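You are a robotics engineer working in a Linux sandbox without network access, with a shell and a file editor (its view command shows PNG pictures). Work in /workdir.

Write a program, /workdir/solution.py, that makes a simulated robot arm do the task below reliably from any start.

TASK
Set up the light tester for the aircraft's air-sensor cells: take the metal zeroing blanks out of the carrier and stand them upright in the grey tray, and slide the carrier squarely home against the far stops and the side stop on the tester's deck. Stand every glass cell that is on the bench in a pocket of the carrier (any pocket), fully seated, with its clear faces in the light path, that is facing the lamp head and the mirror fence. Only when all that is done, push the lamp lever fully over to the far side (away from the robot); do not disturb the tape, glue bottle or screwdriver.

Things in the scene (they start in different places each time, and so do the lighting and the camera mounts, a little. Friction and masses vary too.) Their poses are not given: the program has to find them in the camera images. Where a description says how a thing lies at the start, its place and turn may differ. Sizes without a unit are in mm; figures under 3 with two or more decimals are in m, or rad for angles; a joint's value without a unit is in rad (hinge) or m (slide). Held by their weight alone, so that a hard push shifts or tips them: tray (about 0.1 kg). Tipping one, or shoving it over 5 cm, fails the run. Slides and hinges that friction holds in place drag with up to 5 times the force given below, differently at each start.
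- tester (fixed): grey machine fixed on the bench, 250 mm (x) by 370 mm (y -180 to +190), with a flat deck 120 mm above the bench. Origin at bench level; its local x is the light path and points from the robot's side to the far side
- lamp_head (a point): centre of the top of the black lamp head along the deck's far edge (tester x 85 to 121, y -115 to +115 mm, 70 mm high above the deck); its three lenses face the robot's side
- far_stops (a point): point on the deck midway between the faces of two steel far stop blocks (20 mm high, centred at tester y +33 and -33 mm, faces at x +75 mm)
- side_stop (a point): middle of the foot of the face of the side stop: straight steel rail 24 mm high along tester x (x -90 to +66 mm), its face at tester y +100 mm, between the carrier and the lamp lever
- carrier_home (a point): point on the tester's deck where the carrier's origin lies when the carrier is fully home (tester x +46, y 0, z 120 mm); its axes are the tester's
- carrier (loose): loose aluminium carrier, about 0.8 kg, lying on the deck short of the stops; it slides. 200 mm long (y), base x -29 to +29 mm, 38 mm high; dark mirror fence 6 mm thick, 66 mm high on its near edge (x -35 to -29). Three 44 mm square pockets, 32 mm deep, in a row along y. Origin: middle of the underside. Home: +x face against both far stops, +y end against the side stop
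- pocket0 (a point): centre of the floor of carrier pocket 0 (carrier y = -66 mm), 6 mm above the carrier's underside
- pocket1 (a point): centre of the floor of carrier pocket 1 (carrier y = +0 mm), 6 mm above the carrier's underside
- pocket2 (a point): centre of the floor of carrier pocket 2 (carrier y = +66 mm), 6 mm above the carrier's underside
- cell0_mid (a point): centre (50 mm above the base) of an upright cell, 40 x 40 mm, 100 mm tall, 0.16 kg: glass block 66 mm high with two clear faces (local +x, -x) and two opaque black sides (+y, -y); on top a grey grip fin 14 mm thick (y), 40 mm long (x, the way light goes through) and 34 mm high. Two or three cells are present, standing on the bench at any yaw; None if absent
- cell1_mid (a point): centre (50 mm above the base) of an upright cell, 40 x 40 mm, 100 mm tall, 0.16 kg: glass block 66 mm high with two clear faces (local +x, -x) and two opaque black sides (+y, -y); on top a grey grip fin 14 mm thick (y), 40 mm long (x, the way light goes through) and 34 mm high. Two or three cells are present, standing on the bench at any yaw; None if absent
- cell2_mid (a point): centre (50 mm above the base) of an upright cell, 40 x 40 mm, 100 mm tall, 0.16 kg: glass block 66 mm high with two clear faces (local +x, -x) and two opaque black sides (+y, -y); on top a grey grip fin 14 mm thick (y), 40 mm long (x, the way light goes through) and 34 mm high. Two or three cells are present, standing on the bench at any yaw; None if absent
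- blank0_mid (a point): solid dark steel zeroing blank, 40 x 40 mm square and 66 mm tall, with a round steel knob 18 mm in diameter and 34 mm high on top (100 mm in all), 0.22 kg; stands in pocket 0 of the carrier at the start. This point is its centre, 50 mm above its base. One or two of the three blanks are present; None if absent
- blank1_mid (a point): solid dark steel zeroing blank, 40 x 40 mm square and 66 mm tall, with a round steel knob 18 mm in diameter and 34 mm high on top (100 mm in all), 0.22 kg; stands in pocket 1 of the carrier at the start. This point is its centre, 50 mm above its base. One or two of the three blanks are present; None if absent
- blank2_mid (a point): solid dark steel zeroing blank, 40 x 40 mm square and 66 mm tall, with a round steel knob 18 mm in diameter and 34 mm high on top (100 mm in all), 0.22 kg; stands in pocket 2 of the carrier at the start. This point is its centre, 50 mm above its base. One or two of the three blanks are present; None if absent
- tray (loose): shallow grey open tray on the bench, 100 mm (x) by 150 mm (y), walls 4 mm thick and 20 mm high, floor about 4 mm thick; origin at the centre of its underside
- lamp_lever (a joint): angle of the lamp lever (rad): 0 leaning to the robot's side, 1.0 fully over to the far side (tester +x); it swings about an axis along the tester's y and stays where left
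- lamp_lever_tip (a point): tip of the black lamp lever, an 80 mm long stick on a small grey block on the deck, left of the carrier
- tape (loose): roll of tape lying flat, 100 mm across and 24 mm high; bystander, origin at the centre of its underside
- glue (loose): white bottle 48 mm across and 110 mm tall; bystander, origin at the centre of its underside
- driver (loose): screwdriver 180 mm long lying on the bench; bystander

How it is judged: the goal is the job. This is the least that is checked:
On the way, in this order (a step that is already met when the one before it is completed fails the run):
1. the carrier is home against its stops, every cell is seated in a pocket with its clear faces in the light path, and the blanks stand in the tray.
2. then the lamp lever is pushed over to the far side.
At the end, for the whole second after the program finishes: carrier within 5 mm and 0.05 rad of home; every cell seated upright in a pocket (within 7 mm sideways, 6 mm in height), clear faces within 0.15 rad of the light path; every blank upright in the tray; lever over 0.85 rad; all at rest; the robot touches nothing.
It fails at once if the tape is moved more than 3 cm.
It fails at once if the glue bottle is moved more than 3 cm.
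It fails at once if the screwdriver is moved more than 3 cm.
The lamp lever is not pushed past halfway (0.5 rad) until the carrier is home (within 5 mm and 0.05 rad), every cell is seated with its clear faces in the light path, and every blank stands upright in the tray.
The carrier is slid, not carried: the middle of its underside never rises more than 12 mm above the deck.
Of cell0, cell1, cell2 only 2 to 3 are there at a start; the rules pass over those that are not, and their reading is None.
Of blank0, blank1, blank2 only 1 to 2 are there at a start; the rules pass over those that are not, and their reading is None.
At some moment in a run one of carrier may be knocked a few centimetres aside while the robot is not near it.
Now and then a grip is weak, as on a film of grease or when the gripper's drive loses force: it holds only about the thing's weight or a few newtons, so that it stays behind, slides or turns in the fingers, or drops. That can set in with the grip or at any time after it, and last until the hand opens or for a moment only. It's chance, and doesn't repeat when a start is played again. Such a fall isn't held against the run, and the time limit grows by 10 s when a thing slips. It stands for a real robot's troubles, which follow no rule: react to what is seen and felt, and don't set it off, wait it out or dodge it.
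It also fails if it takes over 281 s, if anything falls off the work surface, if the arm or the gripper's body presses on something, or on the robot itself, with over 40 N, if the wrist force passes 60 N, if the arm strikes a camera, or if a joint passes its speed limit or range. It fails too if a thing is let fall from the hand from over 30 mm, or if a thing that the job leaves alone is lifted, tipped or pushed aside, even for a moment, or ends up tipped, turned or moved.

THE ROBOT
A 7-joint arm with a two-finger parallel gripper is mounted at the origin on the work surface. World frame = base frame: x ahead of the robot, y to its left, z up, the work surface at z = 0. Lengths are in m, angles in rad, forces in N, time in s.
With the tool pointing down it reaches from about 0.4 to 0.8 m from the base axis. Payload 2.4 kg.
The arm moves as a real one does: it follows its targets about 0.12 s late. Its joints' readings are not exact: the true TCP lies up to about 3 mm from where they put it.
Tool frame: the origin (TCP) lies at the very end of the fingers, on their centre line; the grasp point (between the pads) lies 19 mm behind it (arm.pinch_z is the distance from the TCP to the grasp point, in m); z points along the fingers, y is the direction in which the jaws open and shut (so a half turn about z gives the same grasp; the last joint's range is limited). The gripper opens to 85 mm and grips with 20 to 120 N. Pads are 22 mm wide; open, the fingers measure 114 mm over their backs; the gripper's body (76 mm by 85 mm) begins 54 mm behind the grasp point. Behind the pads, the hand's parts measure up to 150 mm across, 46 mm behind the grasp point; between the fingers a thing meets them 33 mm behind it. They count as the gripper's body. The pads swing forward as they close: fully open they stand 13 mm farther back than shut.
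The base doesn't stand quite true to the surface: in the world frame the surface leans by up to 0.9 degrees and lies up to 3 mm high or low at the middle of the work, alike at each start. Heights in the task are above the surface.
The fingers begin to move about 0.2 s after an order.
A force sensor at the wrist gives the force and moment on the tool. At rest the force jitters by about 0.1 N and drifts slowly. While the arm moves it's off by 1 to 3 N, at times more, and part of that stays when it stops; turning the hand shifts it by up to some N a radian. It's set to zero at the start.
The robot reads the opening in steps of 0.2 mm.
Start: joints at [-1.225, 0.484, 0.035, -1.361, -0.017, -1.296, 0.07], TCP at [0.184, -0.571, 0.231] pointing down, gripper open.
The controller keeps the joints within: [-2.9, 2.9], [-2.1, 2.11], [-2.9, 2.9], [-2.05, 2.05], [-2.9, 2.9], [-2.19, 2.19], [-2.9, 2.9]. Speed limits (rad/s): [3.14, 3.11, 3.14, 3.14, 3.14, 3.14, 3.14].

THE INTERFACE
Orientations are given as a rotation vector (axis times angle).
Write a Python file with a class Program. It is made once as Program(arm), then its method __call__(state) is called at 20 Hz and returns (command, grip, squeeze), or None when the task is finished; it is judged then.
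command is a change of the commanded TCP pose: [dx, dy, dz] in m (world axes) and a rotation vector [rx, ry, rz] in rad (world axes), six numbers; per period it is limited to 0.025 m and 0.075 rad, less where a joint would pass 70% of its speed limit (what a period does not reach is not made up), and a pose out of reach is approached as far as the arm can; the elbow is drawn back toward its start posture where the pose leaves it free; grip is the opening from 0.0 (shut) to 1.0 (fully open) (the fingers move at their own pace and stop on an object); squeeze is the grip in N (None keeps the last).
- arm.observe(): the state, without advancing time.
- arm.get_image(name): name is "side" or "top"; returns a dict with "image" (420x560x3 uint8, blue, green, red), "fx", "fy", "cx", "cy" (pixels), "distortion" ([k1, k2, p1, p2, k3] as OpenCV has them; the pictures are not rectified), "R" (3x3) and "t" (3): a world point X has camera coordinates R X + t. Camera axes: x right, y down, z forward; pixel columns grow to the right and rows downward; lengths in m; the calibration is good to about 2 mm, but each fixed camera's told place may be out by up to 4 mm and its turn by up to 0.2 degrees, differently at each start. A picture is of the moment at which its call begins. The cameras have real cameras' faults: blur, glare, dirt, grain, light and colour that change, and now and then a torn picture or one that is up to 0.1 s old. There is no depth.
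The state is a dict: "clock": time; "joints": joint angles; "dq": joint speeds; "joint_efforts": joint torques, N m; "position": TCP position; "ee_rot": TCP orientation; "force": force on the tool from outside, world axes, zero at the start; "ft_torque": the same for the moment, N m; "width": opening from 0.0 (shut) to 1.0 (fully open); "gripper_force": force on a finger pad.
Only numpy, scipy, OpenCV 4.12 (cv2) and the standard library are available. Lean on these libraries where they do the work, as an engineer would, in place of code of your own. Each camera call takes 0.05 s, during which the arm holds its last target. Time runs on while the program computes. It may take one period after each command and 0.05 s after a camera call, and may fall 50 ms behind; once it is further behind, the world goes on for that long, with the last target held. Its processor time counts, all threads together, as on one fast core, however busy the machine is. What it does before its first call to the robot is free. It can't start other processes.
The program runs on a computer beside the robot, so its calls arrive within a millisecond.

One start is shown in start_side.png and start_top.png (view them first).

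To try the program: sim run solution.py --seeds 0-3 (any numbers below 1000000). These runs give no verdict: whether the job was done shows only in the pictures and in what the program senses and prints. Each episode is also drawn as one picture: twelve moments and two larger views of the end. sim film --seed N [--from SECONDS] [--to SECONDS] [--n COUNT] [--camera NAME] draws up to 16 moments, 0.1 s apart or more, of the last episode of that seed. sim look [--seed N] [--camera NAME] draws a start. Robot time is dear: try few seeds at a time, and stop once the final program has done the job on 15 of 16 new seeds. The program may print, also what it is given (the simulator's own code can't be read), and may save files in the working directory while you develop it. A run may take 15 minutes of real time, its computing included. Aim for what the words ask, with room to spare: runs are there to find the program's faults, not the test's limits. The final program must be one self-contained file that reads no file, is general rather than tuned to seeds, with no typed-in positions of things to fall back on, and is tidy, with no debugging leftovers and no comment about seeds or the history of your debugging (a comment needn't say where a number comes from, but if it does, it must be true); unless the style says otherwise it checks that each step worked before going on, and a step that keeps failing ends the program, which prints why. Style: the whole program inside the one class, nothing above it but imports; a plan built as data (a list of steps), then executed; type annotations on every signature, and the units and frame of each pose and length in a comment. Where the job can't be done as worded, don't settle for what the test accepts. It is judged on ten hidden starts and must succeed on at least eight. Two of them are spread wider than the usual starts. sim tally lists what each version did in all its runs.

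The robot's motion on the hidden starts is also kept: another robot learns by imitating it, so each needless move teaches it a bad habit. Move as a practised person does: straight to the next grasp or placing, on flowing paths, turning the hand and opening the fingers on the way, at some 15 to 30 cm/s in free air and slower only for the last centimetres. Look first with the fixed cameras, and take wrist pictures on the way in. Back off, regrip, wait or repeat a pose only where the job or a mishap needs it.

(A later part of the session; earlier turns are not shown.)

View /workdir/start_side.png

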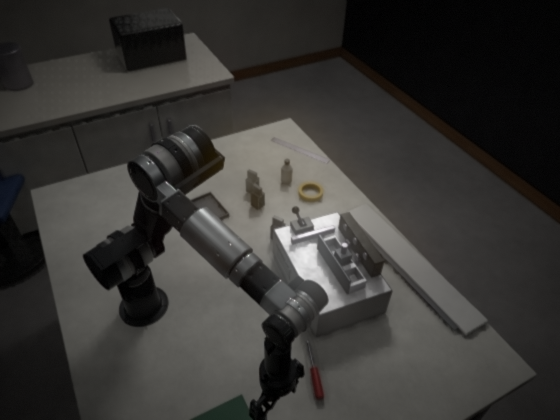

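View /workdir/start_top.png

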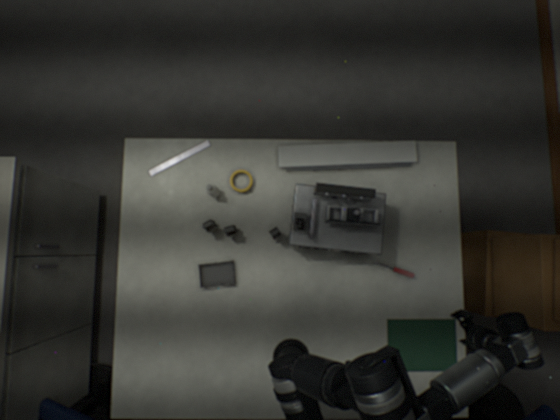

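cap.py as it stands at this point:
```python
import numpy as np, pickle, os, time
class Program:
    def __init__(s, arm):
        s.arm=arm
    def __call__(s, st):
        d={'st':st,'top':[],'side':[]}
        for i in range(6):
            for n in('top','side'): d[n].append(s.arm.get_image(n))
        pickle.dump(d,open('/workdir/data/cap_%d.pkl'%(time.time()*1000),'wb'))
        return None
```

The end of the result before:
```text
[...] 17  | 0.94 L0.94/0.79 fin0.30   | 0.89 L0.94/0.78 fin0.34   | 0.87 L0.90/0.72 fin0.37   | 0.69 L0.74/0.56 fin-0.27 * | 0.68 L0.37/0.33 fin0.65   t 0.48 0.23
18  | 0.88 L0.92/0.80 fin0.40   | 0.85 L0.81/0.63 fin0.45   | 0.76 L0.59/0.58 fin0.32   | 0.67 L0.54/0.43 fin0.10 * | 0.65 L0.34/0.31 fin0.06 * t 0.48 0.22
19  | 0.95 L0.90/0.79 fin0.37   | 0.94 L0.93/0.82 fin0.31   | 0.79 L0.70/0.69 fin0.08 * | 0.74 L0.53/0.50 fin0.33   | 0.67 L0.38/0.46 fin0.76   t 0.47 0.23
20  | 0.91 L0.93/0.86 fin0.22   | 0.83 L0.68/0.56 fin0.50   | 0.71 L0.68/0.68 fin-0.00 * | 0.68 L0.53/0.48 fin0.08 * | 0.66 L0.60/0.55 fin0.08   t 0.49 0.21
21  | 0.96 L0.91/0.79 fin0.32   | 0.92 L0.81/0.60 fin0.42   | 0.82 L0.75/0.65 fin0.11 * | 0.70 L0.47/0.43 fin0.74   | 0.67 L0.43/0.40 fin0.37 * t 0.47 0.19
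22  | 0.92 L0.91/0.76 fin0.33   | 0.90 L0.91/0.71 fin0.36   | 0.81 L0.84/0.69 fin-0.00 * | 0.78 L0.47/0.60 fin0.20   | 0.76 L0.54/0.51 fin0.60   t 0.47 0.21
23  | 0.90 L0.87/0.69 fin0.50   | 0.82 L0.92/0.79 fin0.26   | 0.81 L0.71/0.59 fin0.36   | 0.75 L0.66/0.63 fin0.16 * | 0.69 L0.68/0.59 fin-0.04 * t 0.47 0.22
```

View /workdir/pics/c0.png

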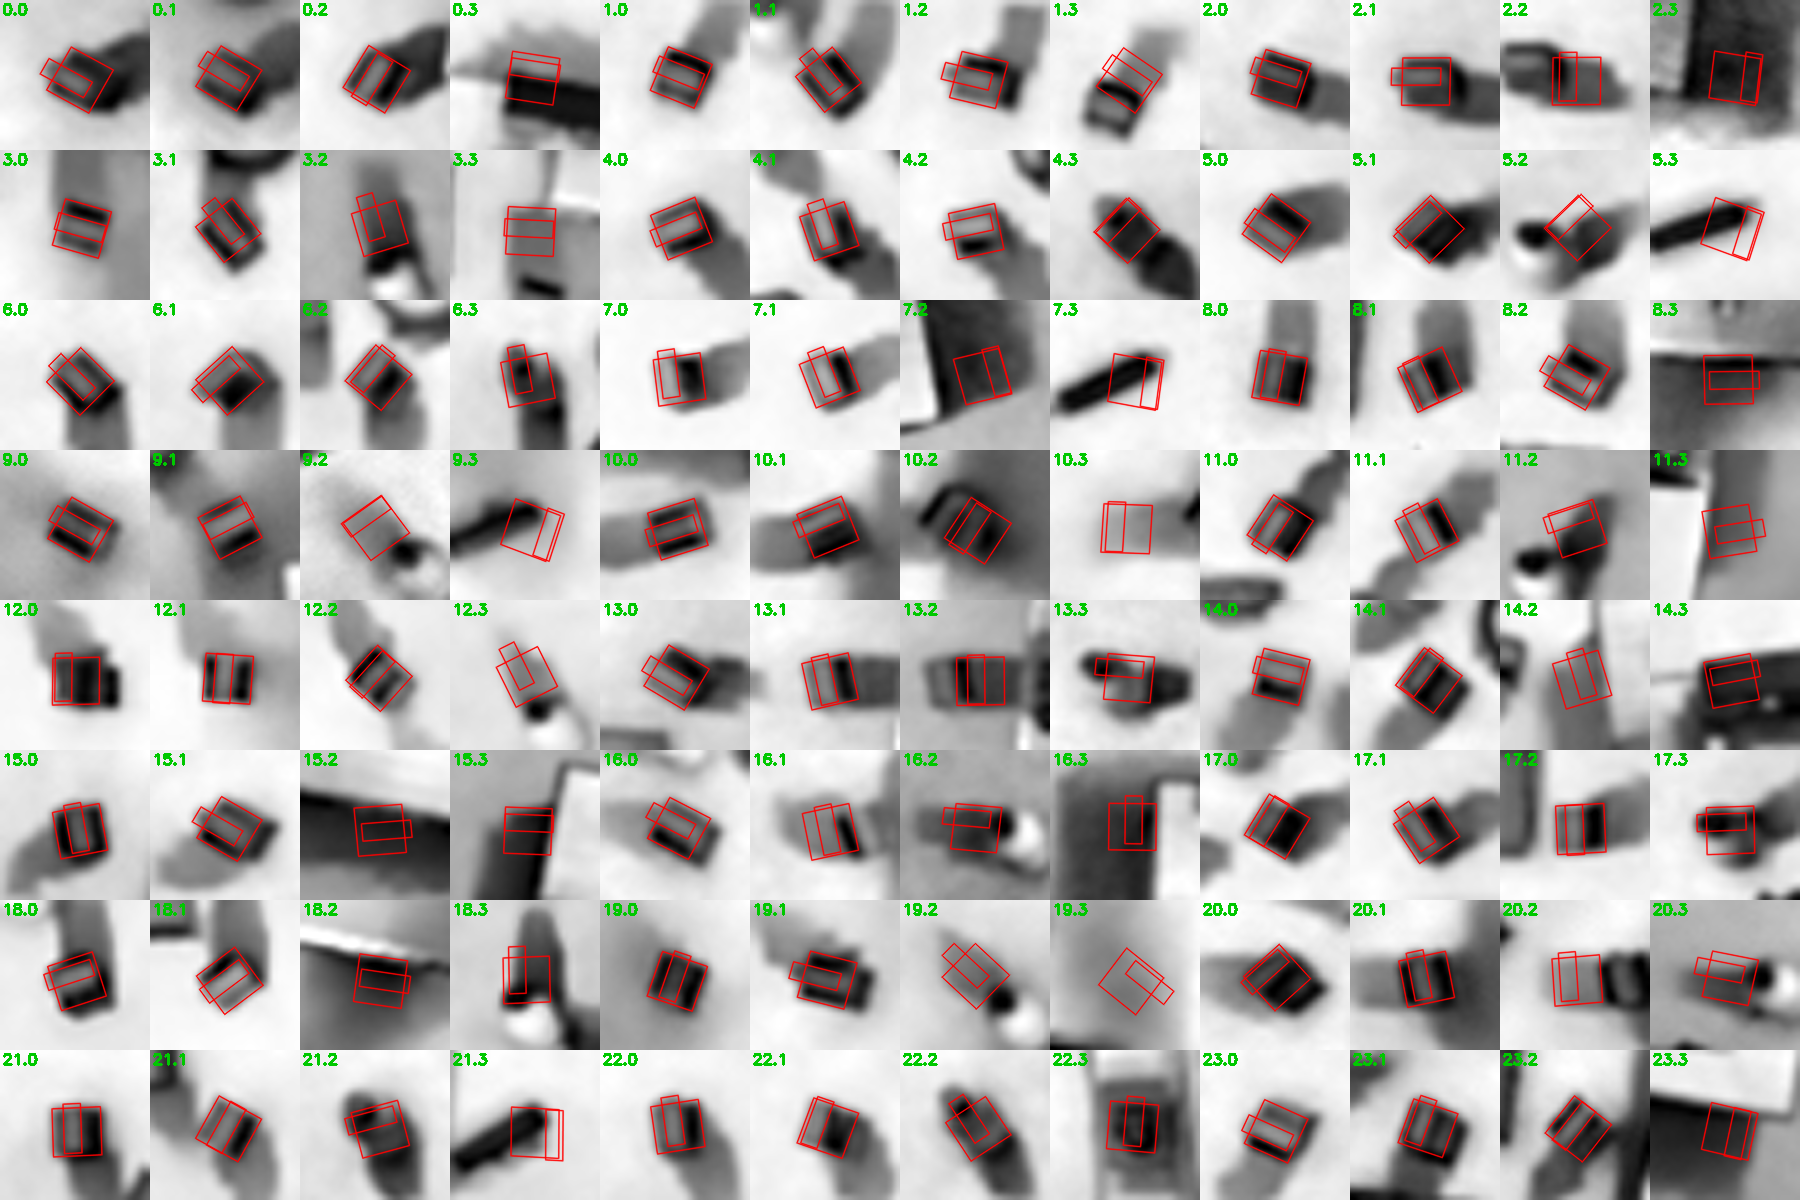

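```bash
cd /workdir; cat > probe.py <<'E'
import numpy as np, pickle
from scipy.spatial.transform import Rotation as Ro
def down(y): return Ro.from_euler('z',y)*Ro.from_euler('x',np.pi)
class Program:
    def __init__(s, arm):
        s.arm=arm; s.g=s.run(); s.log=[]; s.p=None; s.grip=1.
    def __call__(s, st):
        s.st=st
        if s.p is None: s.p=st['position'].copy(); s.R=Ro.from_rotvec(st['ee_rot'])
        try: p,R=next(s.g)
        except StopIteration:
            pickle.dump(s.log,open('/workdir/data/probe.pkl','wb')); return None
        c=np.r_[p-s.p,(R*s.R.inv()).as_rotvec()]; s.p=p.copy(); s.R=R; s.log.append(dict(st,cmd=p.copy()))
        return c,s.grip,40
    def go(s,p,yaw,v=.2):
        p0,R0=s.p.copy(),s.R; w=(down(yaw)*R0.inv()).as_rotvec(); n=int(max(np.linalg.norm(p-p0)/v,np.linalg.norm(w)/.7,.4)*20)
        for i in range(1,n+1):
            u=.5-.5*np.cos(np.pi*i/n); yield p0+(p-p0)*u,Ro.from_rotvec(w*u)*R0
    def wait(s,n):
        for i in range(n): yield s.p,s.R
    def touch(s,d,v,thr,n):
        f0=s.st['force'].copy()
        for i in range(n):
            if -(s.st['force']-f0)@d>thr: break
            yield s.p+d*v/20,s.R
        a=(s.st['position'].copy(),s.st['force']-f0)
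        yield from s.wait(8)
        print('touch',a[0].round(4),a[1].round(1),'rest',s.st['position'].round(4),'cmd',s.p.round(4),(s.st['force']-f0).round(1),'f0',f0.round(1),round(s.st['clock'],2))
    def run(s):
        s.grip=0.; A=np.array
        for (x,y,z,h) in ((.5,-.55,0,.15),(.46,-.2,.12,.3),(.4,.08,0,.3),(.7,.08,0,.15),(.56,.56,0,.2),(.3,.56,0,.1)):
            yield from s.go(A([*s.p[:2],max(h,s.p[2])]),0 if s.p[0]>.2 else -1.25)
            yield from s.go(A([x,y,h]),0); yield from s.go(A([x,y,z+.016]),0); yield from s.wait(6)
            print('err',(s.st['position']-s.p).round(4),s.st['joints'].round(2))
            yield from s.touch(A([0,0,-1.]),.012,3,60)
        yield from s.go(s.p+[0,0,.1],0)
E
sim run probe.py --seeds 1; python3 -c "
import pickle,numpy as np
np.set_printoptions(precision=3,suppress=True,linewidth=200)
L=pickle.load(open('data/probe.pkl','rb'))
for s in L[:200:2]: print('%.2f'%s['clock'],s['position'],(s['cmd']-s['position'])*1000,s['force'].round(1),s['ft_torque'],round(s['width'],3),round(s['gripper_force'],1))"
```

```bash
cd /workdir; sim run cap.py --seeds 24-47 | grep -c ran; i=24; for f in $(ls data/cap_*); do mv $f data/s$i.pkl; i=$((i+1)); done; ls pics
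```

```text
seed 1: ran (34.4 s)
  peaks (forces smoothed over 0.04 s; joint_speed as a share of its limit): {'wrist_N': 34.64, 'joint_speed': 0.35}
  printed:
    err [-0.0004  0.0003  0.0002] [-0.91  0.97  0.25 -1.06 -0.23 -1.13 -0.67]
    touch [ 0.4999 -0.5501  0.0014] [-0.9  1.8  4.9] rest [ 0.4999 -0.5501  0.0014] cmd [ 5.0e-01 -5.5e-01 -2.0e-04] [-2.   3.1  8.7] f0 [ 1.6  5.8 -0. ] 4.85
    err [-0.0005 -0.0002  0.0004] [-0.37  0.37  0.03 -1.79 -0.01 -0.98 -0.33]
    touch [ 0.46   -0.2001  0.1203] [-1.4  1.9 13.9] rest [ 0.46   -0.2001  0.1203] cmd [ 0.46   -0.2     0.1186] [-2.1  2.5 19.2] f0 [1.9 5.7 0.1] 11.05
    err [-0.0006 -0.0004  0.    ] [ 0.55  0.52 -0.33 -2.05  0.28 -0.62  0.04]
    touch [ 4.e-01  8.e-02 -1.e-04] [-6.2  1.4 27.1] rest [ 4.e-01  8.e-02 -2.e-04] cmd [ 0.4    0.08  -0.002] [-8.3  0.6 33.4] f0 [1.6 5.9 0.1] 16.95
    err [ 0.0001 -0.      0.0001] [ 0.2   0.94 -0.08 -1.15  0.07 -1.06  0.12]
    touch [0.7    0.0799 0.0028] [-3.2  0.6 12.7] rest [0.7    0.0799 0.0028] cmd [0.7   0.08  0.001] [-5.9  0.7 19.3] f0 [ 1.7  5.8 -0.2] 21.75
    err [-0.0001  0.0003  0.0008] [ 0.76  1.12  0.18 -0.76 -0.17 -1.27  0.89]
    touch [0.5603 0.5596 0.0014] [-1.8 -0.6  5.2] rest [0.5603 0.5596 0.0014] cmd [ 5.6e-01  5.6e-01 -2.0e-04] [-2.6 -1.3  8.2] f0 [ 1.9  5.7 -0.1] 28.15
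    err [ 0.0001 -0.0006 -0.0002] [ 1.1   0.78  0.06 -1.45 -0.05 -0.91  1.17]
    touch [ 0.2999  0.56   -0.001 ] [-2.  -1.6  8.2] rest [ 0.3     0.56   -0.0011] cmd [ 0.3     0.56   -0.0026] [-2.2 -2.1 12.3] f0 [1.8 5.9 0.3] 32.6
seed 1 drawn, picture: /workdir/pics/film_25_1.png
1 run
0.00 [ 0.184 -0.571  0.231] [0. 0. 0.] [0. 0. 0.] [ 0.002 -0.005  0.001] 1.0 0.0
0.10 [ 0.184 -0.571  0.231] [-0.004  0.009 -0.018] [ 0.1 -0.   0. ] [ 0.002 -0.002 -0.   ] 1.0 0.0
0.20 [ 0.184 -0.571  0.231] [-0.004  0.009 -0.046] [-0. -0. -0.] [-0.004 -0.004  0.003] 1.0 0.0
0.30 [ 0.184 -0.571  0.231] [-0.007  0.015 -0.137] [-0.   0.1 -0. ] [ 0.004 -0.    -0.001] 0.857 0.0
0.40 [ 0.184 -0.571  0.231] [ 0.627  0.062 -0.387] [ 0.1  0.1 -0. ] [ 0.    -0.005  0.002] 0.691 0.0
0.50 [ 0.184 -0.571  0.231] [ 5.361  0.354 -1.695] [0.  0.3 0.1] [0.005 0.006 0.002] 0.515 0.0
0.60 [ 0.186 -0.571  0.231] [14.063  1.022 -4.207] [-0.4  0.1  0.1] [0.003 0.036 0.005] 0.33 0.0
0.70 [ 0.192 -0.571  0.23 ] [22.431  1.755 -6.67 ] [-0.3  0.1 -0.5] [-0.002  0.037 -0.002] 0.143 0.0
0.80 [ 0.204 -0.57   0.227] [28.989  2.283 -8.188] [-0.3 -0.   0.2] [-0.001  0.027  0.003] 0.002 0.0
0.90 [ 0.221 -0.569  0.222] [34.553  2.553 -9.283] [0.2 0.9 0.1] [-0.002  0.017  0.015] 0.0 0.0
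1.00 [ 0.24  -0.567  0.217] [ 39.506   2.815 -10.479] [0.5 0.6 0.9] [-0.001  0.017  0.016] 0.0 0.0
1.10 [ 0.264 -0.566  0.211] [ 43.308   3.061 -11.513] [-0.1  1.3 -0.1] [0.007 0.013 0.026] 0.0 0.0
1.20 [ 0.289 -0.564  0.205] [ 45.715   3.188 -12.167] [ 1.2  1.7 -0.4] [0.01  0.009 0.038] 0.0 0.0
1.30 [ 0.317 -0.563  0.198] [ 46.376   3.535 -12.404] [1.  2.3 1.3] [ 0.013 -0.     0.042] 0.0 0.0
1.40 [ 0.345 -0.561  0.19 ] [ 45.591   3.593 -12.241] [ 2.4  3.1 -0.4] [ 0.013 -0.006  0.05 ] 0.0 0.0
1.50 [ 0.373 -0.559  0.183] [ 43.469   3.313 -11.648] [ 1.9  3.2 -0.2] [ 0.02  -0.01   0.065] 0.0 0.0
1.60 [ 0.401 -0.557  0.176] [ 39.912   2.927 -10.665] [ 1.5  5.1 -1. ] [ 0.014 -0.023  0.067] 0.0 0.0
1.70 [ 0.426 -0.555  0.169] [35.031  2.437 -9.304] [ 1.5  3.8 -0.4] [ 0.021 -0.026  0.079] 0.0 0.0
1.80 [ 0.449 -0.553  0.163] [28.991  1.858 -7.619] [1.6 5.4 0.8] [ 0.025 -0.03   0.077] 0.0 0.0
1.90 [ 0.468 -0.552  0.158] [21.992  1.222 -5.654] [2.5 5.4 0.7] [ 0.028 -0.033  0.088] 0.0 0.0
2.00 [ 0.483 -0.551  0.154] [14.246  0.542 -3.495] [ 2.2  5.5 -0.3] [ 0.025 -0.038  0.095] 0.0 0.0
2.10 [ 0.494 -0.55   0.151] [ 6.079 -0.166 -1.219] [ 2.3  5.8 -0.3] [ 0.029 -0.044  0.098] 0.0 0.0
2.20 [ 0.5   -0.549  0.15 ] [ 0.246 -0.865 -7.452] [ 2.4  6.1 -0.5] [ 0.038 -0.032  0.1  ] 0.0 0.0
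2.30 [ 0.501 -0.55   0.148] [ -1.016  -0.456 -26.857] [2.1 6.3 0.7] [0.041 0.002 0.101] 0.0 0.0
2.40 [ 0.501 -0.552  0.137] [ -1.292   1.678 -46.052] [2.  5.2 2.1] [ 0.017 -0.01   0.102] 0.0 0.0
2.50 [ 0.501 -0.552  0.113] [ -0.675   1.875 -53.728] [2.2 6.2 0.8] [ 0.034 -0.005  0.102] 0.0 0.0
2.60 [ 0.5   -0.551  0.082] [ -0.247   1.441 -49.076] [1.4 6.3 0.5] [ 0.027 -0.007  0.099] 0.0 0.0
2.70 [ 0.5   -0.551  0.051] [  0.346   0.813 -33.304] [1.9 5.  0. ] [ 0.033 -0.01   0.101] 0.0 0.0
2.80 [ 0.499 -0.55   0.028] [  0.98    0.077 -11.875] [ 1.6  5.6 -0.4] [ 0.03  -0.006  0.103] 0.0 0.0
2.90 [ 0.499 -0.55   0.017] [ 1.11  -0.337 -1.15 ] [ 1.4  5.9 -1. ] [ 0.034 -0.004  0.099] 0.0 0.0
3.00 [ 0.499 -0.55   0.016] [ 0.656 -0.176 -0.09 ] [1.6 5.6 0.4] [ 0.019 -0.018  0.102] 0.0 0.0
3.10 [ 0.5   -0.55   0.016] [ 0.428 -0.278 -0.839] [ 1.6  5.8 -0. ] [ 0.033 -0.01   0.098] 0.0 0.0
3.20 [ 0.5   -0.55   0.017] [ 0.014  0.129 -2.662] [1.9 5.8 0.1] [ 0.029 -0.016  0.102] 0.0 0.0
3.30 [ 0.5   -0.55   0.016] [-0.175  0.359 -3.299] [1.6 5.7 0.1] [ 0.031 -0.008  0.101] 0.0 0.0
3.40 [ 0.5   -0.55   0.015] [-0.044  0.175 -2.76 ] [1.7 5.7 0.2] [ 0.033 -0.008  0.099] 0.0 0.0
3.50 [ 0.5   -0.55   0.013] [ 0.062  0.042 -2.262] [ 1.7  5.9 -0.1] [ 0.026 -0.007  0.106] 0.0 0.0
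3.60 [ 0.5   -0.55   0.011] [ 0.076  0.02  -2.073] [ 1.9  5.9 -0.3] [ 0.03  -0.005  0.104] 0.0 0.0
3.70 [ 0.5  -0.55  0.01] [ 0.075  0.029 -2.028] [ 1.8  5.7 -0.2] [ 0.03  -0.007  0.099] 0.0 0.0
3.80 [ 0.5   -0.55   0.009] [ 0.07   0.037 -2.017] [ 2.   5.9 -0.1] [ 0.027 -0.012  0.104] 0.0 0.0
3.90 [ 0.5   -0.55   0.008] [ 0.063  0.038 -2.013] [ 1.6  5.9 -0. ] [ 0.026 -0.012  0.098] 0.0 0.0
4.00 [ 0.5   -0.55   0.007] [ 0.067  0.041 -2.008] [ 1.7  5.9 -0.1] [ 0.03  -0.011  0.103] 0.0 0.0
4.10 [ 0.5   -0.55   0.005] [ 0.072  0.044 -2.002] [ 1.6  5.9 -0.1] [ 0.031 -0.003  0.102] 0.0 0.0
4.20 [ 0.5   -0.55   0.004] [ 0.067  0.043 -2.004] [1.7 5.7 0. ] [ 0.028 -0.009  0.098] 0.0 0.0
4.30 [ 0.5   -0.55   0.003] [ 0.065  0.044 -2.005] [ 1.8  5.9 -0. ] [ 0.033 -0.006  0.105] 0.0 0.0
4.40 [ 0.5   -0.55   0.002] [ 0.065  0.041 -2.002] [1.6 5.9 0.2] [ 0.029 -0.004  0.097] 0.0 0.0
4.50 [ 0.5   -0.55   0.001] [ 0.049  0.092 -1.635] [-0.9  9.3  8.8] [0.714 0.455 0.106] 0.0 4.4
4.60 [ 0.5   -0.55   0.001] [ 0.055  0.088 -1.629] [-0.6  9.   8.7] [0.676 0.402 0.111] 0.0 4.4
4.70 [ 0.5   -0.55   0.001] [ 0.048  0.083 -1.633] [-0.7  8.9  8.8] [0.646 0.378 0.109] 0.0 4.4
4.80 [ 0.5   -0.55   0.001] [ 0.052  0.085 -1.633] [-0.5  8.9  8.7] [0.641 0.369 0.109] 0.0 4.4
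4.90 [ 0.5   -0.55   0.001] [0.049 0.09  1.637] [-0.5  8.8  8.5] [0.626 0.365 0.11 ] 0.0 4.3
5.00 [ 0.5   -0.55   0.002] [ 0.034  0.078 11.272] [0.1 6.9 2. ] [0.274 0.248 0.105] 0.0 1.0
5.10 [ 0.5   -0.549  0.004] [ 0.471 -0.626 24.191] [ 1.7  6.1 -1.1] [ 0.028 -0.009  0.098] 0.0 0.0
5.20 [ 0.499 -0.549  0.016] [ 0.685 -0.8   33.472] [ 1.6  5.9 -0.7] [ 0.033 -0.006  0.105] 0.0 0.0
5.30 [ 0.5   -0.55   0.035] [ 0.324 -0.168 39.698] [ 1.5  5.3 -0.2] [ 0.029 -0.015  0.091] 0.0 0.0
5.40 [ 0.499 -0.551  0.059] [ 0.528  0.552 44.898] [ 1.5  5.3 -1. ] [ 0.028 -0.014  0.097] 0.0 0.0
5.50 [ 0.499 -0.551  0.085] [ 1.357  1.312 48.816] [ 1.5  5.1 -0.3] [0.024 0.013 0.101] 0.0 0.0
5.60 [ 0.499 -0.551  0.115] [ 1.304  1.42  50.661] [ 1.8  6.4 -0.8] [ 0.036 -0.001  0.101] 0.0 0.0
5.70 [ 0.499 -0.551  0.146] [ 1.106  1.424 50.207] [ 1.3  5.4 -0.8] [ 0.025 -0.008  0.097] 0.0 0.0
5.80 [ 0.499 -0.551  0.177] [ 0.775  1.194 47.558] [ 2.   5.8 -0.3] [ 0.029 -0.003  0.103] 0.0 0.0
5.90 [ 0.5   -0.551  0.208] [ 0.487  0.974 42.813] [ 1.1  6.1 -0.1] [0.025 0.001 0.102] 0.0 0.0
6.00 [ 0.5   -0.551  0.235] [ 0.407  0.986 36.12 ] [1.  4.9 0.6] [0.032 0.    0.098] 0.0 0.0
6.10 [ 0.5   -0.551  0.259] [ 0.33   0.947 27.678] [ 1.6  6.  -0.1] [ 0.03  -0.002  0.1  ] 0.0 0.0
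6.20 [ 0.5   -0.551  0.28 ] [ 0.26   0.927 16.746] [1.4 6.3 0.8] [ 0.034 -0.005  0.102] 0.0 0.0
6.30 [ 0.5   -0.551  0.294] [0.178 0.903 6.053] [1.9 5.7 0.2] [0.03  0.001 0.102] 0.0 0.0
6.40 [ 0.5   -0.551  0.301] [-0.19   3.671 -0.984] [1.6 6.  0.9] [ 0.029 -0.007  0.101] 0.0 0.0
6.50 [ 0.5   -0.55   0.301] [-1.094 10.957 -1.219] [2.1 5.  0.1] [-0.004 -0.017  0.101] 0.0 0.0
6.60 [ 0.5   -0.544  0.299] [-2.591 19.117  1.369] [ 2.   5.2 -0.5] [-0.006 -0.025  0.095] 0.0 0.0
6.70 [ 0.498 -0.534  0.298] [-3.411 27.295  2.046] [1.  4.1 0.3] [-0.009 -0.016  0.097] 0.0 0.0
6.80 [ 0.497 -0.519  0.299] [-4.167 34.834  1.45 ] [ 1.5  5.6 -0.9] [ 0.    -0.017  0.098] 0.0 0.0
6.90 [ 0.494 -0.499  0.299] [-4.87  41.122  0.916] [ 1.9  5.1 -0.4] [ 0.005 -0.01   0.1  ] 0.0 0.0
7.00 [ 0.492 -0.475  0.299] [-5.449 46.044  0.543] [ 1.6  5.1 -0. ] [ 0.007 -0.016  0.094] 0.0 0.0
7.10 [ 0.489 -0.448  0.3  ] [-5.877 49.464  0.252] [1.4 5.9 0.3] [ 0.013 -0.008  0.094] 0.0 0.0
7.20 [ 0.485 -0.418  0.3  ] [-6.123 51.267  0.034] [ 1.1  5.9 -0.5] [ 0.015 -0.013  0.095] 0.0 0.0
7.30 [ 0.482 -0.387  0.3  ] [-6.167 51.424 -0.133] [ 1.7  4.6 -0.5] [ 0.024 -0.008  0.101] 0.0 0.0
7.40 [ 0.478 -0.356  0.3  ] [-6.012 49.925 -0.266] [1.5 5.  0.1] [ 0.032 -0.008  0.097] 0.0 0.0
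7.50 [ 0.475 -0.325  0.3  ] [-5.647 46.821 -0.364] [1.8 5.3 0.8] [ 0.039 -0.009  0.097] 0.0 0.0
7.60 [ 0.471 -0.296  0.3  ] [-5.093 42.209 -0.434] [ 1.6  5.9 -0.3] [ 0.047 -0.002  0.101] 0.0 0.0
7.70 [ 0.468 -0.27   0.3  ] [-4.364 36.237 -0.475] [1.5 5.4 0.3] [ 0.052 -0.009  0.105] 0.0 0.0
7.80 [ 0.465 -0.246  0.301] [-3.499 29.09  -0.503] [1.1 5.8 0.9] [ 0.056 -0.01   0.098] 0.0 0.0
7.90 [ 0.463 -0.227  0.301] [-2.538 21.005 -0.511] [1.5 6.1 0.2] [ 0.065 -0.001  0.1  ] 0.0 0.0
8.00 [ 0.462 -0.213  0.3  ] [-1.597 12.467 -0.443] [1.4 6.4 0.4] [0.07  0.001 0.1  ] 0.0 0.0
8.10 [ 0.461 -0.204  0.3  ] [-0.61   4.358 -1.884] [1.4 6.3 0.3] [ 0.063 -0.005  0.094] 0.0 0.0
8.20 [ 0.46  -0.201  0.3  ] [ -0.321   0.888 -13.643] [1.8 6.4 0.4] [0.05  0.001 0.098] 0.0 0.0
8.30 [ 0.461 -0.201  0.295] [ -0.843   0.871 -31.434] [1.3 6.1 1.8] [ 0.026 -0.012  0.096] 0.0 0.0
8.40 [ 0.461 -0.201  0.279] [ -0.883   1.112 -45.227] [2.2 5.6 1.4] [ 0.029 -0.008  0.105] 0.0 0.0
8.50 [ 0.461 -0.201  0.254] [ -0.725   1.146 -52.136] [1.8 5.7 0.2] [ 0.028 -0.005  0.099] 0.0 0.0
8.60 [ 0.46  -0.201  0.224] [ -0.424   1.059 -51.246] [ 1.2  6.7 -0.4] [ 0.029 -0.013  0.103] 0.0 0.0
8.70 [ 0.46  -0.201  0.192] [  0.066   0.832 -42.565] [ 1.9  5.6 -1. ] [ 0.029 -0.013  0.102] 0.0 0.0
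8.80 [ 0.459 -0.201  0.165] [  0.702   0.573 -27.355] [ 2.   5.3 -0.8] [ 0.032 -0.015  0.1  ] 0.0 0.0
8.90 [ 0.459 -0.2    0.146] [ 1.356  0.427 -9.527] [ 1.3  5.2 -1.7] [ 0.023 -0.01   0.096] 0.0 0.0
9.00 [ 0.459 -0.2    0.137] [ 1.463  0.273 -1.01 ] [ 1.6  5.7 -1. ] [ 0.03  -0.004  0.102] 0.0 0.0
9.10 [ 0.459 -0.2    0.136] [ 0.541  0.395 -0.298] [1.9 5.6 0.1] [ 0.028 -0.016  0.097] 0.0 0.0
9.20 [ 0.46  -0.2    0.136] [ 0.484  0.183 -0.954] [1.9 5.7 0.1] [ 0.022 -0.012  0.101] 0.0 0.0
9.30 [ 0.459 -0.2    0.136] [ 0.574  0.006 -2.051] [1.8 5.8 0.2] [ 0.035 -0.01   0.102] 0.0 0.0
9.40 [ 0.46  -0.2    0.135] [ 0.452 -0.035 -2.272] [ 1.7  5.8 -0.1] [ 0.033 -0.012  0.1  ] 0.0 0.0
9.50 [ 0.46  -0.2    0.134] [ 0.289 -0.023 -2.13 ] [ 1.8  5.7 -0.1] [ 0.027 -0.006  0.098] 0.0 0.0
9.60 [ 0.46  -0.2    0.133] [ 0.073  0.04  -2.097] [1.8 5.9 0.3] [ 0.028 -0.007  0.104] 0.0 0.0
9.70 [ 0.46  -0.2    0.132] [-0.184  0.127 -2.2  ] [1.9 5.8 0.3] [ 0.029 -0.012  0.105] 0.0 0.0
9.80 [ 0.46  -0.2    0.131] [-0.464  0.232 -2.359] [1.6 5.6 0.5] [ 0.028 -0.014  0.102] 0.0 0.0
9.90 [ 0.461 -0.2    0.13 ] [-0.758  0.338 -2.546] [1.6 5.7 0.1] [ 0.029 -0.01   0.106] 0.0 0.0
```

```text
24
a.png
b.png
c0.png
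film_25_1.png
look_1.png
m_side0.png
m_side1.png
m_top0.png
m_top1.png
```

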